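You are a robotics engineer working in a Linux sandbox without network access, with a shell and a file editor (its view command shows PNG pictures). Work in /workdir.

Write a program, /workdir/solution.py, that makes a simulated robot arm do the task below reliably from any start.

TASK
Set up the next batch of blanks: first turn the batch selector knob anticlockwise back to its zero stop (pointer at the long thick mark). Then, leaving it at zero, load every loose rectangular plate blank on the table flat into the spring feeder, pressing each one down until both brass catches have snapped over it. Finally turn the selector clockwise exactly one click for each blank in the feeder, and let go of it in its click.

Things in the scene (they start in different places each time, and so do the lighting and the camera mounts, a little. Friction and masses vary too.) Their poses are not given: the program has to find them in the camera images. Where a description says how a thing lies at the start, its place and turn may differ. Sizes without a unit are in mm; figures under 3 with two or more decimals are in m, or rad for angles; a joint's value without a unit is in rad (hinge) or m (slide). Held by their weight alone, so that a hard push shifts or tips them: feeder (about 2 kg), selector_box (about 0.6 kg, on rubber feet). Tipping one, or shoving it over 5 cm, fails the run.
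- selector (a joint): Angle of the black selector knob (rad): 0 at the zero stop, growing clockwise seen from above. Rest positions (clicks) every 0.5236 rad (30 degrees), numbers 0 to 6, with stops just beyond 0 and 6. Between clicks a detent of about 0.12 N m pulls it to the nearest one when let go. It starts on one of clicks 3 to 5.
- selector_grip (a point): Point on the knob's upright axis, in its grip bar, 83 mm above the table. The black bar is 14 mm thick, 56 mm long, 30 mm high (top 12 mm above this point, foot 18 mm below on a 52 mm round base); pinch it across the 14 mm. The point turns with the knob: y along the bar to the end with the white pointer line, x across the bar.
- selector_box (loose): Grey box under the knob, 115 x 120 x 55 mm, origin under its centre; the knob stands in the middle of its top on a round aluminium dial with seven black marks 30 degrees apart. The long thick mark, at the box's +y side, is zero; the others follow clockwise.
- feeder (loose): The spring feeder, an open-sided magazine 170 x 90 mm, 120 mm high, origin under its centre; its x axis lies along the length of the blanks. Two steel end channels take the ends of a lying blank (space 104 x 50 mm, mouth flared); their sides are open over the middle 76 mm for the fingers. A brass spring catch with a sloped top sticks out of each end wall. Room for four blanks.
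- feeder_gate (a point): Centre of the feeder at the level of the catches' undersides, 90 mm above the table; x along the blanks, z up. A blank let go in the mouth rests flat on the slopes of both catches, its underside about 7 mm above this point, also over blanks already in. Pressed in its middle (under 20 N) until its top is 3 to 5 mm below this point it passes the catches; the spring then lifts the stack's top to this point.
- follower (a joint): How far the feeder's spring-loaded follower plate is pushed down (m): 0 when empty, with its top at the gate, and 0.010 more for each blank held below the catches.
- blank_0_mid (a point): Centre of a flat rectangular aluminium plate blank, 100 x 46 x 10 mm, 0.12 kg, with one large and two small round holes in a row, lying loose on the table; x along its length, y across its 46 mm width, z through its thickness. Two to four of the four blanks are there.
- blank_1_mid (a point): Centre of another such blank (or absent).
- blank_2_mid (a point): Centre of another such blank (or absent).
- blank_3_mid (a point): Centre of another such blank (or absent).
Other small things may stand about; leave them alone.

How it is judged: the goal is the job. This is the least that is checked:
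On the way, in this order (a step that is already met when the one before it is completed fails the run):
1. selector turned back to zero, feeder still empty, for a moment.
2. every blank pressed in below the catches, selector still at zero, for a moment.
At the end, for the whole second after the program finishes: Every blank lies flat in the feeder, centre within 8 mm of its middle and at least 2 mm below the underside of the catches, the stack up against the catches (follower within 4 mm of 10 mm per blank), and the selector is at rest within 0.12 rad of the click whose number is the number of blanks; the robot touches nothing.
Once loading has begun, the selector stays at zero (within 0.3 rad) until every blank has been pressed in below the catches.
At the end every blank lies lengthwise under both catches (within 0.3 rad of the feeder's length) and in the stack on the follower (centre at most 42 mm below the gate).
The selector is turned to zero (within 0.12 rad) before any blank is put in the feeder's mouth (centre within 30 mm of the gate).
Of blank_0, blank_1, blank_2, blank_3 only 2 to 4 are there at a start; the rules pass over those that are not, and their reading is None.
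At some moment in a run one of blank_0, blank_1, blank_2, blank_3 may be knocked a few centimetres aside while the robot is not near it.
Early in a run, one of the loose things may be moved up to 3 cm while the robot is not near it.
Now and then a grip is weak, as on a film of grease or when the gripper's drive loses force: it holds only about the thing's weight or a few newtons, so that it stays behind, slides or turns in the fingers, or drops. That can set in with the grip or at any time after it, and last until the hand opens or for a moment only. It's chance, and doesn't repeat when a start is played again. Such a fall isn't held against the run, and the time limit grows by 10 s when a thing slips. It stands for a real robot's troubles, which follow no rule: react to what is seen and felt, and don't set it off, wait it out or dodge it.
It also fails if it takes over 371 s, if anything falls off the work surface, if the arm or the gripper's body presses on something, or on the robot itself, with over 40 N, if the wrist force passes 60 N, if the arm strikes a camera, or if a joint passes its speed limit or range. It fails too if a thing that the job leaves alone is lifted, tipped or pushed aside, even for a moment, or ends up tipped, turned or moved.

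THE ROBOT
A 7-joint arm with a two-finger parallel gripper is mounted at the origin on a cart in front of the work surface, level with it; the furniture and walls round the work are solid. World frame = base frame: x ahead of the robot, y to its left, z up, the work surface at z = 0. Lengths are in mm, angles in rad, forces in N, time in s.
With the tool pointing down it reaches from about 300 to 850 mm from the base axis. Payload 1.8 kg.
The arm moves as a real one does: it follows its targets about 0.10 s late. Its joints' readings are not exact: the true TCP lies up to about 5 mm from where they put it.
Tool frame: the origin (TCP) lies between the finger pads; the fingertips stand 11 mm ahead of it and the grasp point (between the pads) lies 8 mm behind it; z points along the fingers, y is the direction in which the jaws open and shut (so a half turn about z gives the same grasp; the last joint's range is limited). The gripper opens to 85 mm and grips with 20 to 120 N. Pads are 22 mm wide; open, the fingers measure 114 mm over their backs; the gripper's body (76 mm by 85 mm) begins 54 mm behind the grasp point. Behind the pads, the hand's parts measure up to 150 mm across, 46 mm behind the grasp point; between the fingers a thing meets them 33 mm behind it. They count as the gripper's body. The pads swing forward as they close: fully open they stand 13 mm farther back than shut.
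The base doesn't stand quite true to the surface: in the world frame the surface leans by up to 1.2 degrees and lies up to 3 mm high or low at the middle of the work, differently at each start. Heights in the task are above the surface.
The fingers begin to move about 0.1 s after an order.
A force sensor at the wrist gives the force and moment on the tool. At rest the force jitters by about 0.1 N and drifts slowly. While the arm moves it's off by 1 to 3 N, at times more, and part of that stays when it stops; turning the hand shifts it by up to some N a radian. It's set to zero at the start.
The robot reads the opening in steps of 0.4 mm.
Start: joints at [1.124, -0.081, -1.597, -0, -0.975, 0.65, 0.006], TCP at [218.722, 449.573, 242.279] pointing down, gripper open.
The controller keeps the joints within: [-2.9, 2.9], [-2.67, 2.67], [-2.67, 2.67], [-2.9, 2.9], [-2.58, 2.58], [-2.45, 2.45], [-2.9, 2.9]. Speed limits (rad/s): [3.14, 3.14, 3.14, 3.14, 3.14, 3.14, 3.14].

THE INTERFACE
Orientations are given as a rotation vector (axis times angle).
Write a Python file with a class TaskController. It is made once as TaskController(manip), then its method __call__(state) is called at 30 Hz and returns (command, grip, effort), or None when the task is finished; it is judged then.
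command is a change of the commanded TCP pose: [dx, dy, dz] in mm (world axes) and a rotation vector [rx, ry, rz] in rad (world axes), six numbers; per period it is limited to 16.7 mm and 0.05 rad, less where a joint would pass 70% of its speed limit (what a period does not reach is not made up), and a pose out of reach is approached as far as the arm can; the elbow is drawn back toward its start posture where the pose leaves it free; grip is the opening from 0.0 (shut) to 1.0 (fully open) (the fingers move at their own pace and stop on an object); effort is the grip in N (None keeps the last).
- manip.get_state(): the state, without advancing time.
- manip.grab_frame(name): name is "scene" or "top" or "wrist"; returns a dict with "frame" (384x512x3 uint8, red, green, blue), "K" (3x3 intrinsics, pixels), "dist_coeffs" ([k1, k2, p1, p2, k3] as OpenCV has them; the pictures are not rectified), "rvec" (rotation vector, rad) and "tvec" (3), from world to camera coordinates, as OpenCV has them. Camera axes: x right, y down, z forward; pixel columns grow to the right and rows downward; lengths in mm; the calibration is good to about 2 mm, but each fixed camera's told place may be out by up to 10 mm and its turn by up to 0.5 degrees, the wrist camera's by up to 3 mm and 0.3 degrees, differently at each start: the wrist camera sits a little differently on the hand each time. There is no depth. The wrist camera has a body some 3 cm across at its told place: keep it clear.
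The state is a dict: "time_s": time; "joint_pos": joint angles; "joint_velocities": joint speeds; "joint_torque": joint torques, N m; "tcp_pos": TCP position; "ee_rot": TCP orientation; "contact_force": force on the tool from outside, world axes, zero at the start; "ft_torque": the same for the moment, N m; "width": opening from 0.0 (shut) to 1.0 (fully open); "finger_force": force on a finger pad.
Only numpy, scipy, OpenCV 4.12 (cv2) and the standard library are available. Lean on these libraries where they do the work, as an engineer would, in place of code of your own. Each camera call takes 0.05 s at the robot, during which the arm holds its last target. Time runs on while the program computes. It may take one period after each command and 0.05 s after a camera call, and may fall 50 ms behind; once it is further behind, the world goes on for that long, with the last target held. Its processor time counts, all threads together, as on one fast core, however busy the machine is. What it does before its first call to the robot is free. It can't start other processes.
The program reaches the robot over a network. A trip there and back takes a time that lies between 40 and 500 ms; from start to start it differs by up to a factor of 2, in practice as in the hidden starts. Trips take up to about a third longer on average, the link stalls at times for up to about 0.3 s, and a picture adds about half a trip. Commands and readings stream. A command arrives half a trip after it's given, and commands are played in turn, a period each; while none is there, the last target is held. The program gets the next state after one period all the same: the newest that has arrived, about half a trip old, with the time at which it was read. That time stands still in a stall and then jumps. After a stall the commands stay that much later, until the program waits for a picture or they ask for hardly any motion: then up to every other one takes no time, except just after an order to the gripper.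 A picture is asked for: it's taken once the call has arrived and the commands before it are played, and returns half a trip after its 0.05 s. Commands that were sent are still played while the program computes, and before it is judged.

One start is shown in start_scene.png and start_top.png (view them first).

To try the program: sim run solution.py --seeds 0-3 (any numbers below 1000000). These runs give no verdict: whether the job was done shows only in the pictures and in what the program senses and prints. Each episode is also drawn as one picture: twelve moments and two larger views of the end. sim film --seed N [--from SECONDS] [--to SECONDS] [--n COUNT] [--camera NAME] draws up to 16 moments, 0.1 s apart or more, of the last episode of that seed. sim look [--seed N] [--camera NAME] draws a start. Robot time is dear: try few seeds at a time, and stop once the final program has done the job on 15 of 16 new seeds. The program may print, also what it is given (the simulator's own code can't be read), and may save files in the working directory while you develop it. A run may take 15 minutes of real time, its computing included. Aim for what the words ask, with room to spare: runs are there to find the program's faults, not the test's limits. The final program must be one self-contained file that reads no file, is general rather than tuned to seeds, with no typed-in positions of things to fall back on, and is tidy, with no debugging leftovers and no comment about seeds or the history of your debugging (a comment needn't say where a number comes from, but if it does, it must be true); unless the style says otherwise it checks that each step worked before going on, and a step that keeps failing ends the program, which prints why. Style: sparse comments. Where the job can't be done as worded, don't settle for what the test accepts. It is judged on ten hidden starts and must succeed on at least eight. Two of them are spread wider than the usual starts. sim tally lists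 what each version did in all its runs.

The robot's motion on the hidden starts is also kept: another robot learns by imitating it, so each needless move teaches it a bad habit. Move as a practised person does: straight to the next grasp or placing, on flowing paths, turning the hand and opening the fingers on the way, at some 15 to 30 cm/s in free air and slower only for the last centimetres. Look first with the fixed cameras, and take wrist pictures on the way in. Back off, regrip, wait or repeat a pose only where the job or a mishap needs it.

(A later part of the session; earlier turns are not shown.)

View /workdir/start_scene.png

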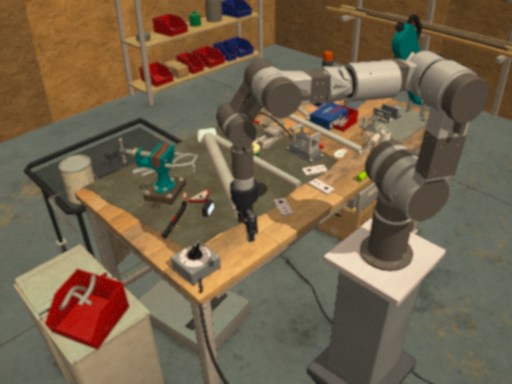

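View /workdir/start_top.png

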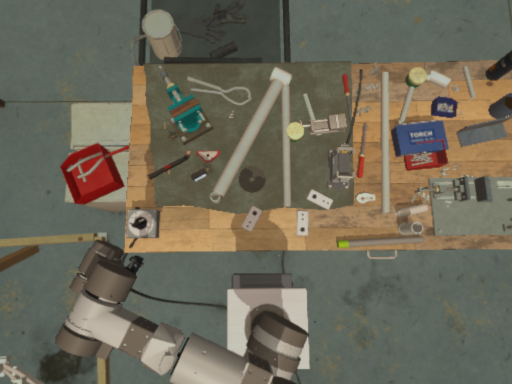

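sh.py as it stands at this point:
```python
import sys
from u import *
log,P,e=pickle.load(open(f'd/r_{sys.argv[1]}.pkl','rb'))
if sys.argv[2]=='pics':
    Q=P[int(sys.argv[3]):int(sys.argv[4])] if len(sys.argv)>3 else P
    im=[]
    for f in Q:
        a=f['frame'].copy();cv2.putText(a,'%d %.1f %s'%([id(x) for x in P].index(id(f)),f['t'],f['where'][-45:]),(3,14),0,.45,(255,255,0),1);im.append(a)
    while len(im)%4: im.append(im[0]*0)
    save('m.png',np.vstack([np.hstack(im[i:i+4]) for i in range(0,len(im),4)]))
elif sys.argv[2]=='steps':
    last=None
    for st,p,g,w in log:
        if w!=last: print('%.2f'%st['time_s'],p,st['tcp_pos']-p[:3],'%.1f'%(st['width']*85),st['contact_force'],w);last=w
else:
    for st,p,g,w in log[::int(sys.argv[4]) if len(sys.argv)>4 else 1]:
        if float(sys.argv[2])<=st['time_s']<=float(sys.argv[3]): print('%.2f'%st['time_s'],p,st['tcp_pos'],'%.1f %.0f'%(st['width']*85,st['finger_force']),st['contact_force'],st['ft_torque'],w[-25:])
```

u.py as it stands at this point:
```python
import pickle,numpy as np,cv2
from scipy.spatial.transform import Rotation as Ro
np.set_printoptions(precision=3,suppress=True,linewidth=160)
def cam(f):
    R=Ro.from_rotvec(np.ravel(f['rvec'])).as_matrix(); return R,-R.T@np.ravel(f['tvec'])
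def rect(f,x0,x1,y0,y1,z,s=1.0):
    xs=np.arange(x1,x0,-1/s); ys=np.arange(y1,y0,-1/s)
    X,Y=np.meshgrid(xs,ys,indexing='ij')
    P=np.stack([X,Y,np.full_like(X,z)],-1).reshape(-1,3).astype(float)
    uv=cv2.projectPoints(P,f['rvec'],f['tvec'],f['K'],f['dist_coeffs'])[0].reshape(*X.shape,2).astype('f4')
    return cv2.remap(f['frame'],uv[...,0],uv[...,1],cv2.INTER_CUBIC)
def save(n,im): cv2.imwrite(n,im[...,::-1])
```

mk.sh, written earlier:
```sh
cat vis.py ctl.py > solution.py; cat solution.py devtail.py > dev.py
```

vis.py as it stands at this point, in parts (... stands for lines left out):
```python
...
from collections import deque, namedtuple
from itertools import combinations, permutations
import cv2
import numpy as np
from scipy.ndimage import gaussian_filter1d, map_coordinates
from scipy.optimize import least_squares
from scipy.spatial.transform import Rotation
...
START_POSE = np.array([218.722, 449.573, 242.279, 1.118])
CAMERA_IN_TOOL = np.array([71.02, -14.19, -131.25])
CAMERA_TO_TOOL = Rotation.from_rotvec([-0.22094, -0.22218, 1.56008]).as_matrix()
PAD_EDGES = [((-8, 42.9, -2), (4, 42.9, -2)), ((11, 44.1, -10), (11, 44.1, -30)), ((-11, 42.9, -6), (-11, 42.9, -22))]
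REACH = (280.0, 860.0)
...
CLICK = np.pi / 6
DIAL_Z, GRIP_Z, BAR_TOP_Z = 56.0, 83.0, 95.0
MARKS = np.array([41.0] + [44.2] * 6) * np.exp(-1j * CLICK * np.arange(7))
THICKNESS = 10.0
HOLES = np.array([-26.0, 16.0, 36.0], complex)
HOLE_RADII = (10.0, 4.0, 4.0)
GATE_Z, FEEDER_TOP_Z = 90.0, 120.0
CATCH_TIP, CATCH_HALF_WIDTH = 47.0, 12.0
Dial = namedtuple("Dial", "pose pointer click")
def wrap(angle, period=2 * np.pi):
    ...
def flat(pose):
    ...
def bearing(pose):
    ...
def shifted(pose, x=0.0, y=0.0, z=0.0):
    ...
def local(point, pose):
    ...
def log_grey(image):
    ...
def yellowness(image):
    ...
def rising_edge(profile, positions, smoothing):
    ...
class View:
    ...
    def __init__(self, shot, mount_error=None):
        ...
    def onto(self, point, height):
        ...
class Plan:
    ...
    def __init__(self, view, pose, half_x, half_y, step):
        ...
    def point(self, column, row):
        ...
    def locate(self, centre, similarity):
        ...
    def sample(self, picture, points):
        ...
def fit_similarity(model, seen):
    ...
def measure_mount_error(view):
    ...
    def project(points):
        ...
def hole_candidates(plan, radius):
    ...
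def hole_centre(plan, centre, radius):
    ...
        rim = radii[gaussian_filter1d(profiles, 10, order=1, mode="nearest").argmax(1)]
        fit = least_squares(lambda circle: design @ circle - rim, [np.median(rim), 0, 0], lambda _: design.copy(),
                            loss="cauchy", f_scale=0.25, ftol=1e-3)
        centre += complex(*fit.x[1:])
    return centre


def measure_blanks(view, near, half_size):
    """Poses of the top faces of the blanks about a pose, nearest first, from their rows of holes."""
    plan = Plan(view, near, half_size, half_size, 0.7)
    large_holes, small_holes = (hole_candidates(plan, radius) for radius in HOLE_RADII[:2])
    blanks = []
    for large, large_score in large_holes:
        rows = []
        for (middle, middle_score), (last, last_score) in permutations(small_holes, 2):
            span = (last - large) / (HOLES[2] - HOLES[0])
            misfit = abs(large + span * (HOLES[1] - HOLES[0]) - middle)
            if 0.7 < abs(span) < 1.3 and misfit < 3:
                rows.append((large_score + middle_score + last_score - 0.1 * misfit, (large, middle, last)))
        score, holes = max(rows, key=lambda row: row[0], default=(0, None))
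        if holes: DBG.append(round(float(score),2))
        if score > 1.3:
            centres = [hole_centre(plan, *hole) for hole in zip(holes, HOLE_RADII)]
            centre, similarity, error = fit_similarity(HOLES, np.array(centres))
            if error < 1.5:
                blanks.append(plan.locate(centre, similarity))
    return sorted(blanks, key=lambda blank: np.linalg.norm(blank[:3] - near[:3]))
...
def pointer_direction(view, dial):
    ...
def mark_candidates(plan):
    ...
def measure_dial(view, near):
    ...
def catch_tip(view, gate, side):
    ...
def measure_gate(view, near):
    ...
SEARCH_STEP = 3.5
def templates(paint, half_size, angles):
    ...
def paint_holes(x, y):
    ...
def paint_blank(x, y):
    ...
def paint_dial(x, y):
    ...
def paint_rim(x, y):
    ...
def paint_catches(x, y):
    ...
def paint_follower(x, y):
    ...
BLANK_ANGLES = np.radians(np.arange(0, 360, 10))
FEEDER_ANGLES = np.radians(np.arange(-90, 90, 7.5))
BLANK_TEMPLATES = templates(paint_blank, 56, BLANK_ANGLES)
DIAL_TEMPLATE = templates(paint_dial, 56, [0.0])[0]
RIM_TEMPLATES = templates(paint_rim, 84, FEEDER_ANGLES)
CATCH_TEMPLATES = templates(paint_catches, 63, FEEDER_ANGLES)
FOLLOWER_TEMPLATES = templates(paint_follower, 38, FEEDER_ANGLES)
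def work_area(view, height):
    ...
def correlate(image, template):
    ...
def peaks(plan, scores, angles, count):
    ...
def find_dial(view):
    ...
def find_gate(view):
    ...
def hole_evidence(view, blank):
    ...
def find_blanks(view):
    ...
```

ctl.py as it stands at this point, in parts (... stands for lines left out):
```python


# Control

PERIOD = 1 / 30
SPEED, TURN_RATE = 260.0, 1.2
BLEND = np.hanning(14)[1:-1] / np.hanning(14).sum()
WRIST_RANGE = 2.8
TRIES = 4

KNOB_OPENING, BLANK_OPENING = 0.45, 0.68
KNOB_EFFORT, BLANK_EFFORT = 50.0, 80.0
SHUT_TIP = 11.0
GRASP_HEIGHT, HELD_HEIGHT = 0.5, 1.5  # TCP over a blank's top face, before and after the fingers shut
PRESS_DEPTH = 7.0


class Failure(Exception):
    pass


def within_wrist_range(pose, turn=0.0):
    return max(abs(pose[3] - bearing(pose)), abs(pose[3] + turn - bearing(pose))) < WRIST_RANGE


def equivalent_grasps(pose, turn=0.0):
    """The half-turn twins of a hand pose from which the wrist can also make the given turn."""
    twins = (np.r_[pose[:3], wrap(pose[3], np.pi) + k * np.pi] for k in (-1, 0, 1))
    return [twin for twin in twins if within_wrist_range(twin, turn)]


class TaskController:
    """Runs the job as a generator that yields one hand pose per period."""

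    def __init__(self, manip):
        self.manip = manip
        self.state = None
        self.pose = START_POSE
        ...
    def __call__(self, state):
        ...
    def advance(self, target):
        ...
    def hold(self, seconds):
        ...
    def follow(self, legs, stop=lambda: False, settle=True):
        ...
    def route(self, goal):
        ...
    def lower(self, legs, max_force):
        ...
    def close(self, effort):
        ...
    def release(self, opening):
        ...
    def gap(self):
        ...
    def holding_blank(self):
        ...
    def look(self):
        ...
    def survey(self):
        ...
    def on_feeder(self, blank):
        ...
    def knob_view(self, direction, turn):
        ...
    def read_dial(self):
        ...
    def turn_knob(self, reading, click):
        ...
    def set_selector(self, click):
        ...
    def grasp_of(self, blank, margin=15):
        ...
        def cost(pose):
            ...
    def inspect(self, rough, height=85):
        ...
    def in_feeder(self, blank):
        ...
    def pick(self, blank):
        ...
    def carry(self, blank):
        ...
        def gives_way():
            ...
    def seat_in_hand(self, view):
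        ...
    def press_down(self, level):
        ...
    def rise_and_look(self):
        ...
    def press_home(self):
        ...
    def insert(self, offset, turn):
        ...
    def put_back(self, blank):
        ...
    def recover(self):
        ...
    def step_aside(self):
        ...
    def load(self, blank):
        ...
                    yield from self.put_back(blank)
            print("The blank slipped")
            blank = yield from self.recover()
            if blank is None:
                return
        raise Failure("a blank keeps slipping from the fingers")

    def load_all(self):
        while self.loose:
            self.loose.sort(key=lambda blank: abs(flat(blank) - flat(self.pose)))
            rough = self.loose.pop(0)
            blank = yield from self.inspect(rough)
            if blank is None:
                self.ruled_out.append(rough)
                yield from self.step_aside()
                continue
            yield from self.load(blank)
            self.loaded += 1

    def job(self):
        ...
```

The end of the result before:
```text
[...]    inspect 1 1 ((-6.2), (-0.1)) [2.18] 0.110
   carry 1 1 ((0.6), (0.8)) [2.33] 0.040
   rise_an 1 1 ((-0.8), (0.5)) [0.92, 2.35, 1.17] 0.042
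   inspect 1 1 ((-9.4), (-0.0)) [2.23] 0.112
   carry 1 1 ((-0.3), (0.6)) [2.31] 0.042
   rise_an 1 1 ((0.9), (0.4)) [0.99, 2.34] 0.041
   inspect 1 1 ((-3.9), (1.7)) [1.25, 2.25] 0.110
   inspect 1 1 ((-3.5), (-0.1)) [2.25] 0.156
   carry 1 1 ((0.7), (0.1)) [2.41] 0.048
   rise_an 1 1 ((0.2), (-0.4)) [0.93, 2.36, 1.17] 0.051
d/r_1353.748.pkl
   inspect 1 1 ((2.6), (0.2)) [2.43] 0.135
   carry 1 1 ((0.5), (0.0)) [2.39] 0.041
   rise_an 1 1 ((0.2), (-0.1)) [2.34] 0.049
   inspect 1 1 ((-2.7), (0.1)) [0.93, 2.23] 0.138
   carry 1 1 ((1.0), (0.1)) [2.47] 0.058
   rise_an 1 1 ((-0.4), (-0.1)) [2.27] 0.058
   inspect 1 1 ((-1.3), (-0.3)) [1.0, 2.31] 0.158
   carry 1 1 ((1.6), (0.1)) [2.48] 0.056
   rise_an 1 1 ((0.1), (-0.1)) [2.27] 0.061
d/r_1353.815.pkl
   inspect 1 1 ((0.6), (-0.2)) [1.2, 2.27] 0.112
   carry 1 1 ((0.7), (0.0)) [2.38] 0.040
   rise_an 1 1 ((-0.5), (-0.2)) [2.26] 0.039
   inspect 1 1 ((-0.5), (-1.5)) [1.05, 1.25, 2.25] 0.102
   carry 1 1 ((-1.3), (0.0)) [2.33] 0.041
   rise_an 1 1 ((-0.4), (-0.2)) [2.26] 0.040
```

```bash
cd /workdir; python3 - <<'E'
s=open('vis.py').read()
s=s.replace("        if holes: DBG.append(round(float(score),2))\n","").replace("DBG=[]\n","\n")
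a=s.index("        if score > 1.3:");b=s.index("    return sorted(blanks")
s=s[:a]+'''        if score > 1.7:
            centres = np.array([hole_centre(plan, *hole) for hole in zip(holes, HOLE_RADII)])
            centre, similarity, error = fit_similarity(HOLES, centres)
            blanks.append(tilted_blank(plan, centres) if may_tilt and error > 0.25 else plan.locate(centre, similarity))
'''+s[b:]
s=s.replace("def measure_blanks(view, near, half_size):",'''def tilted_blank(plan, centres):
    """Pose of a blank that doesn't lie level, from the foreshortening of its row of holes."""
    rays = np.array([shifted(plan.pose, centre.real, centre.imag)[:3] - plan.view.eye for centre in centres])
    first, middle, last = HOLES.real
    share = (middle - first) / (last - first)
    depths = np.abs(np.linalg.svd(rays.T * [1 - share, -1, share])[2][-1])
    points = rays * depths[:, None]
    points *= (last - first) / np.linalg.norm(points[2] - points[0])
    axis = (points[2] - points[0]) / (last - first)
    return np.r_[plan.view.eye + points[0] - first * axis, np.arctan2(axis[1], axis[0])]


def measure_blanks(view, near, half_size, may_tilt=False):''')
s=s.replace("0.7 < abs(span) < 1.3 and misfit < 3:","0.7 < abs(span) < 1.3 and misfit < 4:")
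open('vis.py','w').write(s)

s=open('ctl.py').read()
s=s.replace("0.5, 1.5  # TCP","1.0, 1.7  # TCP")
a=s.index("    # Blanks");b=s.index("    def load_all")
s=s[:a]+'''    # Picking

    def grasp_of(self, blank, planning=False):
        """The grasp that needs least turning and keeps the wrist camera off the feeder."""
        def cost(pose):
            camera = local(shifted(pose, CAMERA_IN_TOOL[0], -CAMERA_IN_TOOL[1]), self.gate)
            margin = 30 if planning else 15
            blocked = pose[2] < 40 and abs(camera.real) < 62 + margin and abs(camera.imag) < 34 + margin
            return abs(pose[3] - self.targets[-1][3]) + planning * 1.5 * abs(pose[3] - self.gate[3]) + 20 * blocked
        return min(equivalent_grasps(shifted(blank, z=GRASP_HEIGHT)), key=cost)

    def hits_feeder(self, grasp):
        if grasp[2] > self.gate[2] - 10:
            channels = (shifted(self.gate, x=side * 59) for side in (-1, 1))
            return grasp[2] < self.gate[2] + 41 and any(overlap(grasp, (26, 88), end, (42, 66)) for end in channels)
        return any(overlap(grasp, hand, self.gate, feeder) for hand, feeder in HAND_AND_FEEDER)

    def inspect(self, rough, dropped=False):
        """Fly in toward a blank and measure it on the way; None if it isn't thereabouts."""
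        self.grip = BLANK_OPENING
        height = 150 if dropped else 85
        for _ in range(TRIES):
            lookout = shifted(self.grasp_of(rough, planning=True), x=-45, z=height)
            if abs(local(lookout, self.gate)) < 150:
                lookout[2] = max(lookout[2], self.gate[2] + 60)
            yield from self.follow(self.route(lookout))
            found = [blank for blank in measure_blanks(self.look(), rough, 50 + 0.7 * height, dropped)
                     if not self.in_feeder(blank)
                     and all(abs(flat(blank) - flat(other)) > 25 for other in self.loose)]
            if found and abs(local(found[0], rough)) < 60:
                return found[0]
            if found:
                rough, height = found[0], 85
            elif height < 220:
                height = 220
            else:
                break
        return None

    def pick(self, blank, dropped):
        """Grip the blank, by its middle if there is room; feel the way down to one that was dropped."""
        middle = self.grasp_of(blank)
        grasps = [grasp for grasp in (shifted(middle, x) for x in (0, 12, -12, 34, -34)) if not self.hits_feeder(grasp)]
        if not grasps:
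            yield from self.drag_clear(blank)
            return False
        self.grip = BLANK_OPENING
        for grasp in grasps:
            yield from self.follow(self.route(shifted(grasp, z=45)), settle=dropped)
            legs = [(grasp, FEELING_SPEED)] if dropped else [(shifted(grasp, z=12), 130), (grasp, 45)]
            if (yield from self.lower(legs, 6 if dropped else 10)) or self.pose[2] < grasp[2] + 4:
                break
            if grasp is not grasps[-1]:
                yield from self.follow([(shifted(grasp, z=45), 150)], settle=False)
        yield from self.close(BLANK_EFFORT)
        return self.holding_blank()

    def drag_clear(self, blank):
        """Slide a blank that lies too close to the feeder away from it under the shut fingertips."""
        offset = local(blank, self.gate)
        beside = abs(offset.imag) - 45 > abs(offset.real) - 85
        away = self.gate[3] + np.angle(1j * offset.imag if beside else offset.real)
        spot = shifted(np.r_[blank[:3], away], x=12, z=SHUT_TIP)
        grasps = equivalent_grasps(spot)
        touch = max(grasps, key=lambda pose: np.cos(pose[3] - away))
        self.grip = 0.0
        yield from self.follow(self.route(shifted(touch, z=25)))
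        if not (yield from self.lower([(shifted(touch, z=-8), FEELING_SPEED)], 5)):
            pressing = shifted(self.pose, z=-1.2)
            yield from self.follow([(pressing, 10), (pressing + shifted(spot, x=55) - spot, 50)])
        yield from self.follow([(shifted(self.targets[-1], z=30), 150)], settle=False)

    def haul(self, legs, blank):
        """Follow legs() with the blank in hand; False if the grip gives way."""
        def weak():
            return self.state["finger_force"] < WEAK_GRIP

        def gives_way():
            return not self.holding_blank() or (weak() and self.state["tcp_pos"][2] < blank[2] + 12)

        for _ in range(TRIES):
            if (yield from self.follow(legs(), gives_way)):
                return True
            if self.holding_blank():
                yield from self.hold(0.4)
            if weak() or not self.holding_blank():
                break
        return False

    def carry(self, blank):
        """Bring the held blank to the feeder and return a view of both; None if the grip gives way."""
        yield from self.follow([(shifted(self.targets[-1], z=18), 100)], settle=False)
        if self.loaded:
            if not (yield from self.haul(lambda: self.route(shifted(self.gate, z=60)), blank)):
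                return None
            view = self.look()
            tip, contrast = catch_tip(view, self.gate, 1)
            print("TIP", tip, contrast)
            if contrast > 0.06 and abs(tip - CATCH_TIP) < 3:
                return view
        # The held blank hides the near catch, so the feeder is measured from beside it.
        side = 1 if local(blank, self.gate).imag > 0 else -1
        for extra in range(TRIES):
            lookout = shifted(self.gate, x=-58 - 8 * extra, y=side * 90, z=85 + 45 * extra)
            if not (yield from self.haul(lambda: self.route(lookout), blank)):
                return None
            view = self.look()
            gate = measure_gate(view, self.gate)
            if gate is not None:
                print("GATE", gate, gate - self.gate)
                self.gate = gate
                return view
        raise Failure("the feeder's catches cannot be seen")

    def put_back(self, place):
        """Set a badly held blank down on a free place."""
        grasp = self.grasp_of(place)
        yield from self.follow(self.route(shifted(grasp, z=45)), lambda: not self.holding_blank())
        if self.holding_blank():
            self.effort = 20.0
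            yield from self.lower([(shifted(grasp, z=20), 50), (shifted(grasp, z=2), FEELING_SPEED)], 6)

    # Loading

    def in_feeder(self, blank):
        return (abs(local(blank, self.gate)) < 8 and abs(wrap(blank[3] - self.gate[3], np.pi)) < 0.15
                and abs(blank[2] - self.gate[2]) < 28)

    def press_down(self, level):
        """Press from over the mouth; level is the hand pose at which the blank's top is at the gate."""
        legs = [(shifted(level, z=24), 110), (level, 45), (shifted(level, z=-PRESS_DEPTH), 18)]
        yield from self.lower(legs, 30)

    def rise_and_look(self):
        """Leave the feeder and tell how its top blank lies: 'latched', 'resting' above the catches, or None."""
        self.grip = BLANK_OPENING
        here = self.targets[-1]
        clear = np.r_[here[:2], max(here[2], self.gate[2] + 52), here[3]]
        yield from self.follow([(clear, 170), (shifted(self.gate, x=-40, z=67), SPEED)])
        view = self.look()
        blanks = [blank for blank in measure_blanks(view, shifted(self.gate, z=7), 70) if self.in_feeder(blank)]
        gate = measure_gate(view, self.gate)
        print("SEAT", blanks and blanks[0] - self.gate, gate is not None and gate - self.gate)
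        if not blanks:
            return None
        if gate is not None and abs(gate[2] - self.gate[2]) < 8 and abs(blanks[0][2] - self.gate[2]) < 7:
            self.gate = np.r_[view.onto(gate, blanks[0][2]), gate[3]]
            return "latched"
        return "resting"

    def press_home(self):
        """Press a blank resting in the mouth past the catches with shut fingertips."""
        print("A blank rests above the catches")
        for attempt in range(TRIES):
            level = shifted(self.gate, z=SHUT_TIP - attempt)
            self.grip = 0.0
            yield from self.follow(self.route(shifted(level, z=50)))
            yield from self.press_down(level)
            if (yield from self.rise_and_look()) == "latched":
                return
        raise Failure("a blank does not go past the catches")

    def insert(self, offset, turn):
        """Press the held blank into the feeder and let go; False if it left the hand on the way."""
        level = shifted(self.gate + [0, 0, HELD_HEIGHT, -turn], -offset.real, -offset.imag)
        if not (yield from self.follow([(shifted(level, z=58), 220)], lambda: not self.holding_blank(), settle=False)):
            return False
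        yield from self.press_down(level)
        if not self.holding_blank():
            return False
        yield from self.release(BLANK_OPENING)
        outcome = yield from self.rise_and_look()
        if outcome == "resting":
            yield from self.press_home()
        return outcome is not None

    def recover(self, dropped):
        """Find the blank that has left the hand; None if it turned up in the feeder and is now latched."""
        place = np.r_[self.state["tcp_pos"][:2], THICKNESS, self.pose[3]]
        outcome = None
        yield from self.release(BLANK_OPENING)
        if dropped and abs(local(place, self.gate)) < 110:
            yield from self.follow(self.route(shifted(self.gate, x=-40, z=110)))
            view = self.look()
            for height in (40, 20):
                for blank in measure_blanks(view, shifted(self.gate, z=height), 110, may_tilt=True):
                    if blank[2] > self.gate[2] - 10 and not self.in_feeder(blank):
                        return blank
            outcome = yield from self.rise_and_look()
            if outcome == "resting":
                yield from self.press_home()
            if outcome == "resting" or (outcome == "latched" and not self.loaded):
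                return None
        blank = yield from self.inspect(place, dropped)
        if blank is None:
            known = self.loose
            yield from self.step_aside()
            strays = [stray for stray in self.loose if all(abs(flat(stray) - flat(other)) > 25 for other in known)]
            if strays:
                stray = min(strays, key=lambda pose: abs(flat(pose) - flat(place)))
                self.loose = [other for other in self.loose if other is not stray]
                blank = yield from self.inspect(stray, dropped)
        fell_past_catches = outcome == "latched" and abs(local(place, self.gate)) < 15
        if blank is None and not fell_past_catches:
            raise Failure("a dropped blank cannot be found")
        return blank

    def step_aside(self):
        """Take the arm out of the top camera's way and find the loose blanks afresh."""
        yield from self.follow(self.route(START_POSE))
        self.survey()

    def load(self, blank):
        free_place, dropped = blank, False
        for _ in range(2 * TRIES):
            if (yield from self.pick(blank, dropped)):
                view = yield from self.carry(blank)
                seat = view and seat_in_hand(view)
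                if seat and (yield from self.insert(*seat)):
                    return
                if not seat and self.holding_blank():
                    yield from self.put_back(free_place)
                dropped = abs(flat(self.state["tcp_pos"]) - flat(free_place)) > 25
            print("The blank is not in the feeder yet; picking it up again")
            blank = yield from self.recover(dropped)
            print("FOUND", blank, dropped)
            if blank is None:
                return
        raise Failure("a blank keeps slipping from the fingers")

'''+s[b:]
s=s.replace("class TaskController:",'''def overlap(pose, size, other_pose, other_size):
    first, second = (((p[0], p[1]), s, np.degrees(p[3])) for p, s in ((pose, size), (other_pose, other_size)))
    return cv2.rotatedRectangleIntersection(first, second)[0] != cv2.INTERSECT_NONE


def seat_in_hand(view):
    """The held blank's offset and turn from the hand, or None if it hangs askew."""
    top = shifted(view.hand, z=-HELD_HEIGHT)
    for blank in measure_blanks(view, top, 70)[:1]:
        offset = local(view.onto(blank, top[2]), view.hand)
        print("HELD", offset, blank[2] - top[2], wrap(blank[3] - view.hand[3], np.pi))
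        if abs(blank[2] - top[2]) < 6 and abs(offset) < 15:
            return offset, wrap(blank[3] - view.hand[3], np.pi)
    return None


class TaskController:''')
s=s.replace("SPEED, TURN_RATE = 260.0, 1.2","SPEED, FEELING_SPEED, TURN_RATE = 260.0, 13.0, 1.2")
s=s.replace("SHUT_TIP = 11.0","WEAK_GRIP = 5.0\nSHUT_TIP = 11.0")
s=s.replace("PRESS_DEPTH = 7.0\n","""PRESS_DEPTH = 7.0
# Footprints that must not overlap in a grasp on the table: fingers and base plate, linkage and palm and channels
HAND_AND_FEEDER = [((26, 90), (170, 90)), ((42, 140), (164, 68)), ((80, 90), (164, 68))]
""")
open('ctl.py','w').write(s)
E
cat > droptail.py <<'E'

_TD=TaskController
class TaskController(_TD):
    done=-1;n=0
    def __call__(s,st):
        r=_TD.__call__(s,st)
        if r is None: return r
        w=s.log[-1][3]
        if s.done<s.loaded and ('haul' in w or 'insert' in w) and s.n==0:
            d=abs(local(s.pose,s.gate))
            if d<DIST[(s.loaded+int(s.pics[1]['tvec'][2]))%len(DIST)]: s.n=9;s.done=s.loaded;print('DROP at',st['time_s'],local(s.pose,s.gate),s.pose)
        if s.n: s.n-=1; return r[0],(.62 if s.n>3 else 0.),r[2]
        return r
E
sh mk.sh; (cat dev.py droptail.py; echo "DIST=[170,4,220,110]") > drop.py; time sim run drop.py --seeds 11-12
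```

```text
seed 11: ran (84.81 s, 1.92 s of it while the program computed)
  peaks (forces smoothed over 0.04 s; joint_speed as a share of its limit): {'wrist_N': 8.32, 'joint_speed': 0.46}
  printed:
    KEY 1297.842 [ 2.  -1.6 -0.4]
    GATE [ 643.68 -237.09   87.91   -0.28] [ 6.68 -6.59 -2.09 -0.02]
    HELD (-0.7535088360039777-0.014925345958674424j) 0.23481148886619962 0.000580128089312737
    DROP at 15.925 (-1.1850654207082087+2.6460122863363273j) [ 643.28 -234.22  143.9    -0.28]
    The blank is not in the feeder yet; picking it up again
    SEAT [-0.61 -0.09 -0.76  3.14] [ 0.5   1.45  2.05 -0.  ]
    FOUND None True
    DROP at 23.3833 (-161.42907239927402-86.30637082604706j) [ 464.55 -273.36   13.26   -1.83]
    The blank is not in the feeder yet; picking it up again
    FOUND [ 462.   -271.78    5.96   -1.83] False
    TIP (46.99999999999997-0.20000000000000284j) 0.27234213240444555
    HELD (-0.8510060320907736-0.07462120323452953j) 0.11584361755251393 0.0020297480283266722
    SEAT [-0.27  0.08 -0.74  0.  ] [-0.05  0.12  2.38 -0.  ]
    DROP at 36.7333 (-104.2990839887151-26.707440236853014j) [ 535.44 -231.98  144.31   -0.64]
    The blank is not in the feeder yet; picking it up again
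    SEAT [ 1.16 -0.04  0.57  0.  ] [1.32 0.03 3.66 0.  ]
    FOUND [ 429.6  -236.03    5.71   -2.48] True
    TIP (46.89999999999997-0.25000000000000355j) 0.290920639410614
    HELD (-0.14285214202361102-0.022049053634208202j) 0.6899530919039023 -0.00016843570735414204
    SEAT [-0.07 -0.03 -0.5   3.14] [-0.05  0.18  2.59 -0.  ]
    The blank is not in the feeder yet; picking it up again
    FOUND [415.83 -36.18   3.68  -0.54] False
    DROP at 61.4167 (-147.1321398742424+68.38685057143448j) [ 521.24 -128.68  131.87   -0.42]
    The blank is not in the feeder yet; picking it up again
    FOUND [ 543.66 -158.28    8.85   -0.39] True
    TIP (51.399999999999956-1.2500000000000178j) 0.001309582963585871
    GATE [ 644.   -235.61   90.59   -0.28] [0.81 0.1  4.11 0.  ]
    HELD (11.445374147360694-0.15245110398152617j) -4.47850068095488 -0.0018692865448284302
    SEAT [-2.74  0.42 -4.06  0.  ] [-0.27  0.02 -0.66  0.  ]
    Loaded 4 blanks and set the selector to 4
seed 12: ran (120.43 s, 2.33 s of it while the program computed)
  peaks (forces smoothed over 0.04 s; joint_speed as a share of its limit): {'wrist_N': 22.78, 'joint_speed': 0.49}
  printed:
    KEY 1334.305 [-1.4 -0.6  2. ]
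    DROP at 14.6583 (-141.45708755457733+162.68615561647454j) [531.97 -22.75 138.03  -0.29]
    The blank is not in the feeder yet; picking it up again
    FOUND [558.25 -19.03   9.79  -0.27] True
    GATE [ 622.15 -228.43   93.18   -0.2 ] [ -4.35 -11.93   3.18   0.06]
    HELD (33.68453542650997-0.19844353040953422j) -3.0405677975861067 -0.008382514027890142
    The blank is not in the feeder yet; picking it up again
    FOUND [433.9  159.34   6.73  -0.36] False
    GATE [ 622.14 -228.22   93.18   -0.2 ] [-0.01  0.21  0.    0.  ]
    HELD (-0.48536128498047815+0.081728761060426j) -1.1974280506063906 -0.003702731166793427
    SEAT [-0.12 -0.03 -0.89  0.  ] [0.43 1.19 2.13 0.  ]
    DROP at 58.375 (-76.00756755548302-79.16382862660586j) [ 532.05 -289.98  150.23   -0.14]
    The blank is not in the feeder yet; picking it up again
    SEAT [-0.03 -1.08 -0.02 -0.  ] [ 0.43  0.12  2.83 -0.  ]
    FOUND [ 581.46 -303.87   12.75    0.09] True
    The blank is not in the feeder yet; picking it up again
    FOUND [ 572.59 -356.83   13.24    0.09] True
    TIP (46.99999999999997-0.20000000000000284j) 0.26051222998648765
    HELD (1.6290644755778532+0.30994192908903884j) -1.9123139874621415 -0.0017835969182167233
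    SEAT [-1.2   0.15 -0.03  3.14] [0.5  0.11 3.19 0.  ]
    DROP at 86.5167 (-163.36795609383543-44.96225082629448j) [ 452.97 -239.37  127.06   -0.18]
    The blank is not in the feeder yet; picking it up again
    FOUND [ 485.79 -229.1    12.39    2.94] True
    TIP (47.199999999999974-0.20000000000000284j) 0.3225351748988026
    HELD (-1.2353846181031758-0.33240459131445876j) -4.468579384224114 -0.011425171829476888
    SEAT [ 1.94  0.1   0.07 -3.13] [ 0.51  0.14  2.97 -0.  ]
    DROP at 104.8417 (-1.1313798900354712+1.5444942558784154j) [ 621.18 -225.53  152.06   -0.21]
    TIP (47.09999999999997-0.25000000000000355j) 0.32085482124239134
    The blank is not in the feeder yet; picking it up again
    SEAT [-0.23 -1.19 12.54  0.01] False
    A blank rests above the catches
    SEAT [-1.9  -4.12  0.2   0.  ] [-0.02 -2.55  2.95  0.  ]
    FOUND None True
    Loaded 4 blanks and set the selector to 4
seed 11 drawn, picture: /workdir/pics/film_36_11.png
seed 12 drawn, picture: /workdir/pics/film_36_12.png
2 run

real	5m44.543s
user	0m0.107s
sys	0m0.101s
```

```bash
cd /workdir; python3 sh.py 1334.305 pics 11 31; python3 -c "
from u import *
log,P,e=pickle.load(open('d/r_1334.305.pkl','rb'))
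for st,p,g,w in log[::3]:
  if np.linalg.norm(st['contact_force'])>11: print('%.2f'%st['time_s'],p,st['tcp_pos'],'%.1f'%(85*st['width']),st['contact_force'],w[-40:])
"
```

View /workdir/m.png

View /workdir/pics/film_36_11.png

```text
13.20 [401.55  171.003   6.577  -0.35 ] [404.174 171.472   7.575] 43.1 [ 2.16   2.121 18.301] job/load_all/load/pick/close/hold
20.98 [558.252 -19.026  15.998  -0.267] [558.557 -18.937  15.203] 57.8 [-2.702  0.634 12.596] job/load_all/load/pick/follow
21.07 [558.252 -19.026  19.358  -0.267] [558.586 -18.93   15.15 ] 57.8 [-4.292  0.84  17.357] job/load_all/load/pick/follow
21.18 [558.252 -19.026  29.047  -0.267] [558.584 -18.934  15.16 ] 57.8 [-4.087  0.877 16.491] job/load_all/load/pick/follow
25.38 [569.828 -22.188  16.724  -0.267] [570.174 -22.144  15.355] 57.8 [-4.008  0.466 15.188] job/load_all/load/pick/follow
25.48 [569.828 -22.188  22.036  -0.267] [570.183 -22.146  15.336] 57.8 [-4.522  0.532 16.731] job/load_all/load/pick/follow
25.58 [569.754 -22.167  33.627  -0.267] [570.182 -22.15   15.35 ] 57.8 [-4.303  0.766 15.563] job/load_all/load/pick/follow
29.78 [546.676 -15.864  15.803  -0.267] [546.931 -15.987  14.998] 57.8 [-3.37   0.229 13.188] job/load_all/load/pick/follow
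29.88 [546.676 -15.864  19.163  -0.267] [546.977 -15.976  14.897] 57.8 [-5.165  0.332 19.167] job/load_all/load/pick/follow
29.98 [546.676 -15.864  28.852  -0.267] [546.98  -15.981  14.904] 57.8 [-4.852  0.202 18.455] job/load_all/load/pick/follow
34.38 [591.05  -27.984  16.522  -0.267] [591.4   -27.891  15.707] 57.8 [-2.753  0.91  11.912] job/load_all/load/pick/follow
34.48 [591.05  -27.984  19.882  -0.267] [591.44  -27.881  15.648] 57.8 [-4.433  0.837 17.428] job/load_all/load/pick/follow
34.58 [591.05  -27.984  29.566  -0.267] [591.484 -27.874  15.601] 57.8 [-5.714  0.869 22.035] job/load_all/load/pick/follow
34.68 [589.708 -27.618  42.864  -0.267] [591.478 -27.881  15.628] 57.8 [-5.367  0.71  19.553] job/load_all/load/pick/follow
66.73 [ 576.208 -330.182   24.036   -1.768] [ 579.422 -317.329   24.704] -0.0 [ 1.366  4.77  14.105] job/load_all/load/pick/drag_clear/follow
66.84 [ 575.229 -335.085   24.036   -1.768] [ 578.836 -321.637   24.725] -0.0 [ 0.373  5.939 16.417] job/load_all/load/pick/drag_clear/follow
66.94 [ 574.251 -339.989   24.036   -1.768] [ 578.193 -326.909   24.768] -0.0 [ 0.446  4.928 16.239] job/load_all/load/pick/drag_clear/follow
67.03 [ 573.272 -344.892   24.036   -1.768] [ 577.483 -331.015   24.792] -0.0 [ 1.577  5.103 16.302] job/load_all/load/pick/drag_clear/follow
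67.14 [ 572.294 -349.795   24.036   -1.768] [ 576.406 -336.798   24.839] -0.0 [ 1.672  4.821 16.126] job/load_all/load/pick/drag_clear/follow
67.23 [ 571.315 -354.699   24.036   -1.768] [ 575.531 -341.246   24.872] -0.0 [ 1.416  5.444 16.318] job/load_all/load/pick/drag_clear/follow
67.34 [ 570.337 -359.602   24.036   -1.768] [ 574.5   -346.541   24.907] -0.0 [ 1.823  4.984 16.068] job/load_all/load/pick/drag_clear/follow
67.44 [ 569.389 -364.35    24.036   -1.768] [ 573.545 -351.434   24.939] -0.0 [ 1.819  5.369 17.23 ] job/load_all/load/pick/drag_clear/follow
67.53 [ 568.681 -367.9     24.036   -1.768] [ 572.679 -355.925   24.972] -0.0 [ 2.307  5.468 16.827] job/load_all/load/pick/drag_clear/follow
67.63 [ 568.385 -369.381   24.036   -1.768] [ 571.729 -360.794   25.003] -0.0 [ 1.564  5.472 17.026] job/load_all/load/pick/drag_clear/follow
67.73 [ 568.347 -369.572   24.036   -1.768] [ 570.894 -365.078   25.033] -0.0 [ 2.127  5.29  16.933] job/load_all/load/pick/drag_clear/follow
67.84 [ 568.347 -369.572   24.29    -1.768] [ 570.404 -367.564   25.048] -0.0 [ 2.231  5.542 17.606] job/load_all/load/pick/drag_clear/follow
67.94 [ 568.347 -369.572   27.65    -1.768] [ 570.331 -367.922   25.049] -0.0 [ 1.909  5.437 17.265] job/load_all/load/pick/drag_clear/follow
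68.03 [ 568.347 -369.572   37.084   -1.768] [ 570.338 -367.924   25.057] -0.0 [ 1.869  5.536 16.857] job/load_all/load/recover/release/hold
68.14 [ 568.347 -369.572   47.921   -1.768] [ 570.323 -367.922   25.083] -0.0 [ 2.819  4.518 12.678] job/load_all/load/recover/release/hold
102.94 [495.455  45.219   9.468  -1.6  ] [495.73   44.896   9.965] 44.9 [-1.511  0.444 28.832] job/load_all/load/pick/close/hold
109.71 [ 621.95  -227.257  116.413   -0.197] [ 622.933 -227.162   98.364] 3.6 [-0.192  5.284 11.799] /recover/press_home/rise_and_look/follow
109.81 [ 619.808 -226.828  132.419   -0.197] [ 623.962 -223.062   98.439] 18.0 [ 1.655 13.49  12.766] /recover/press_home/rise_and_look/follow
```

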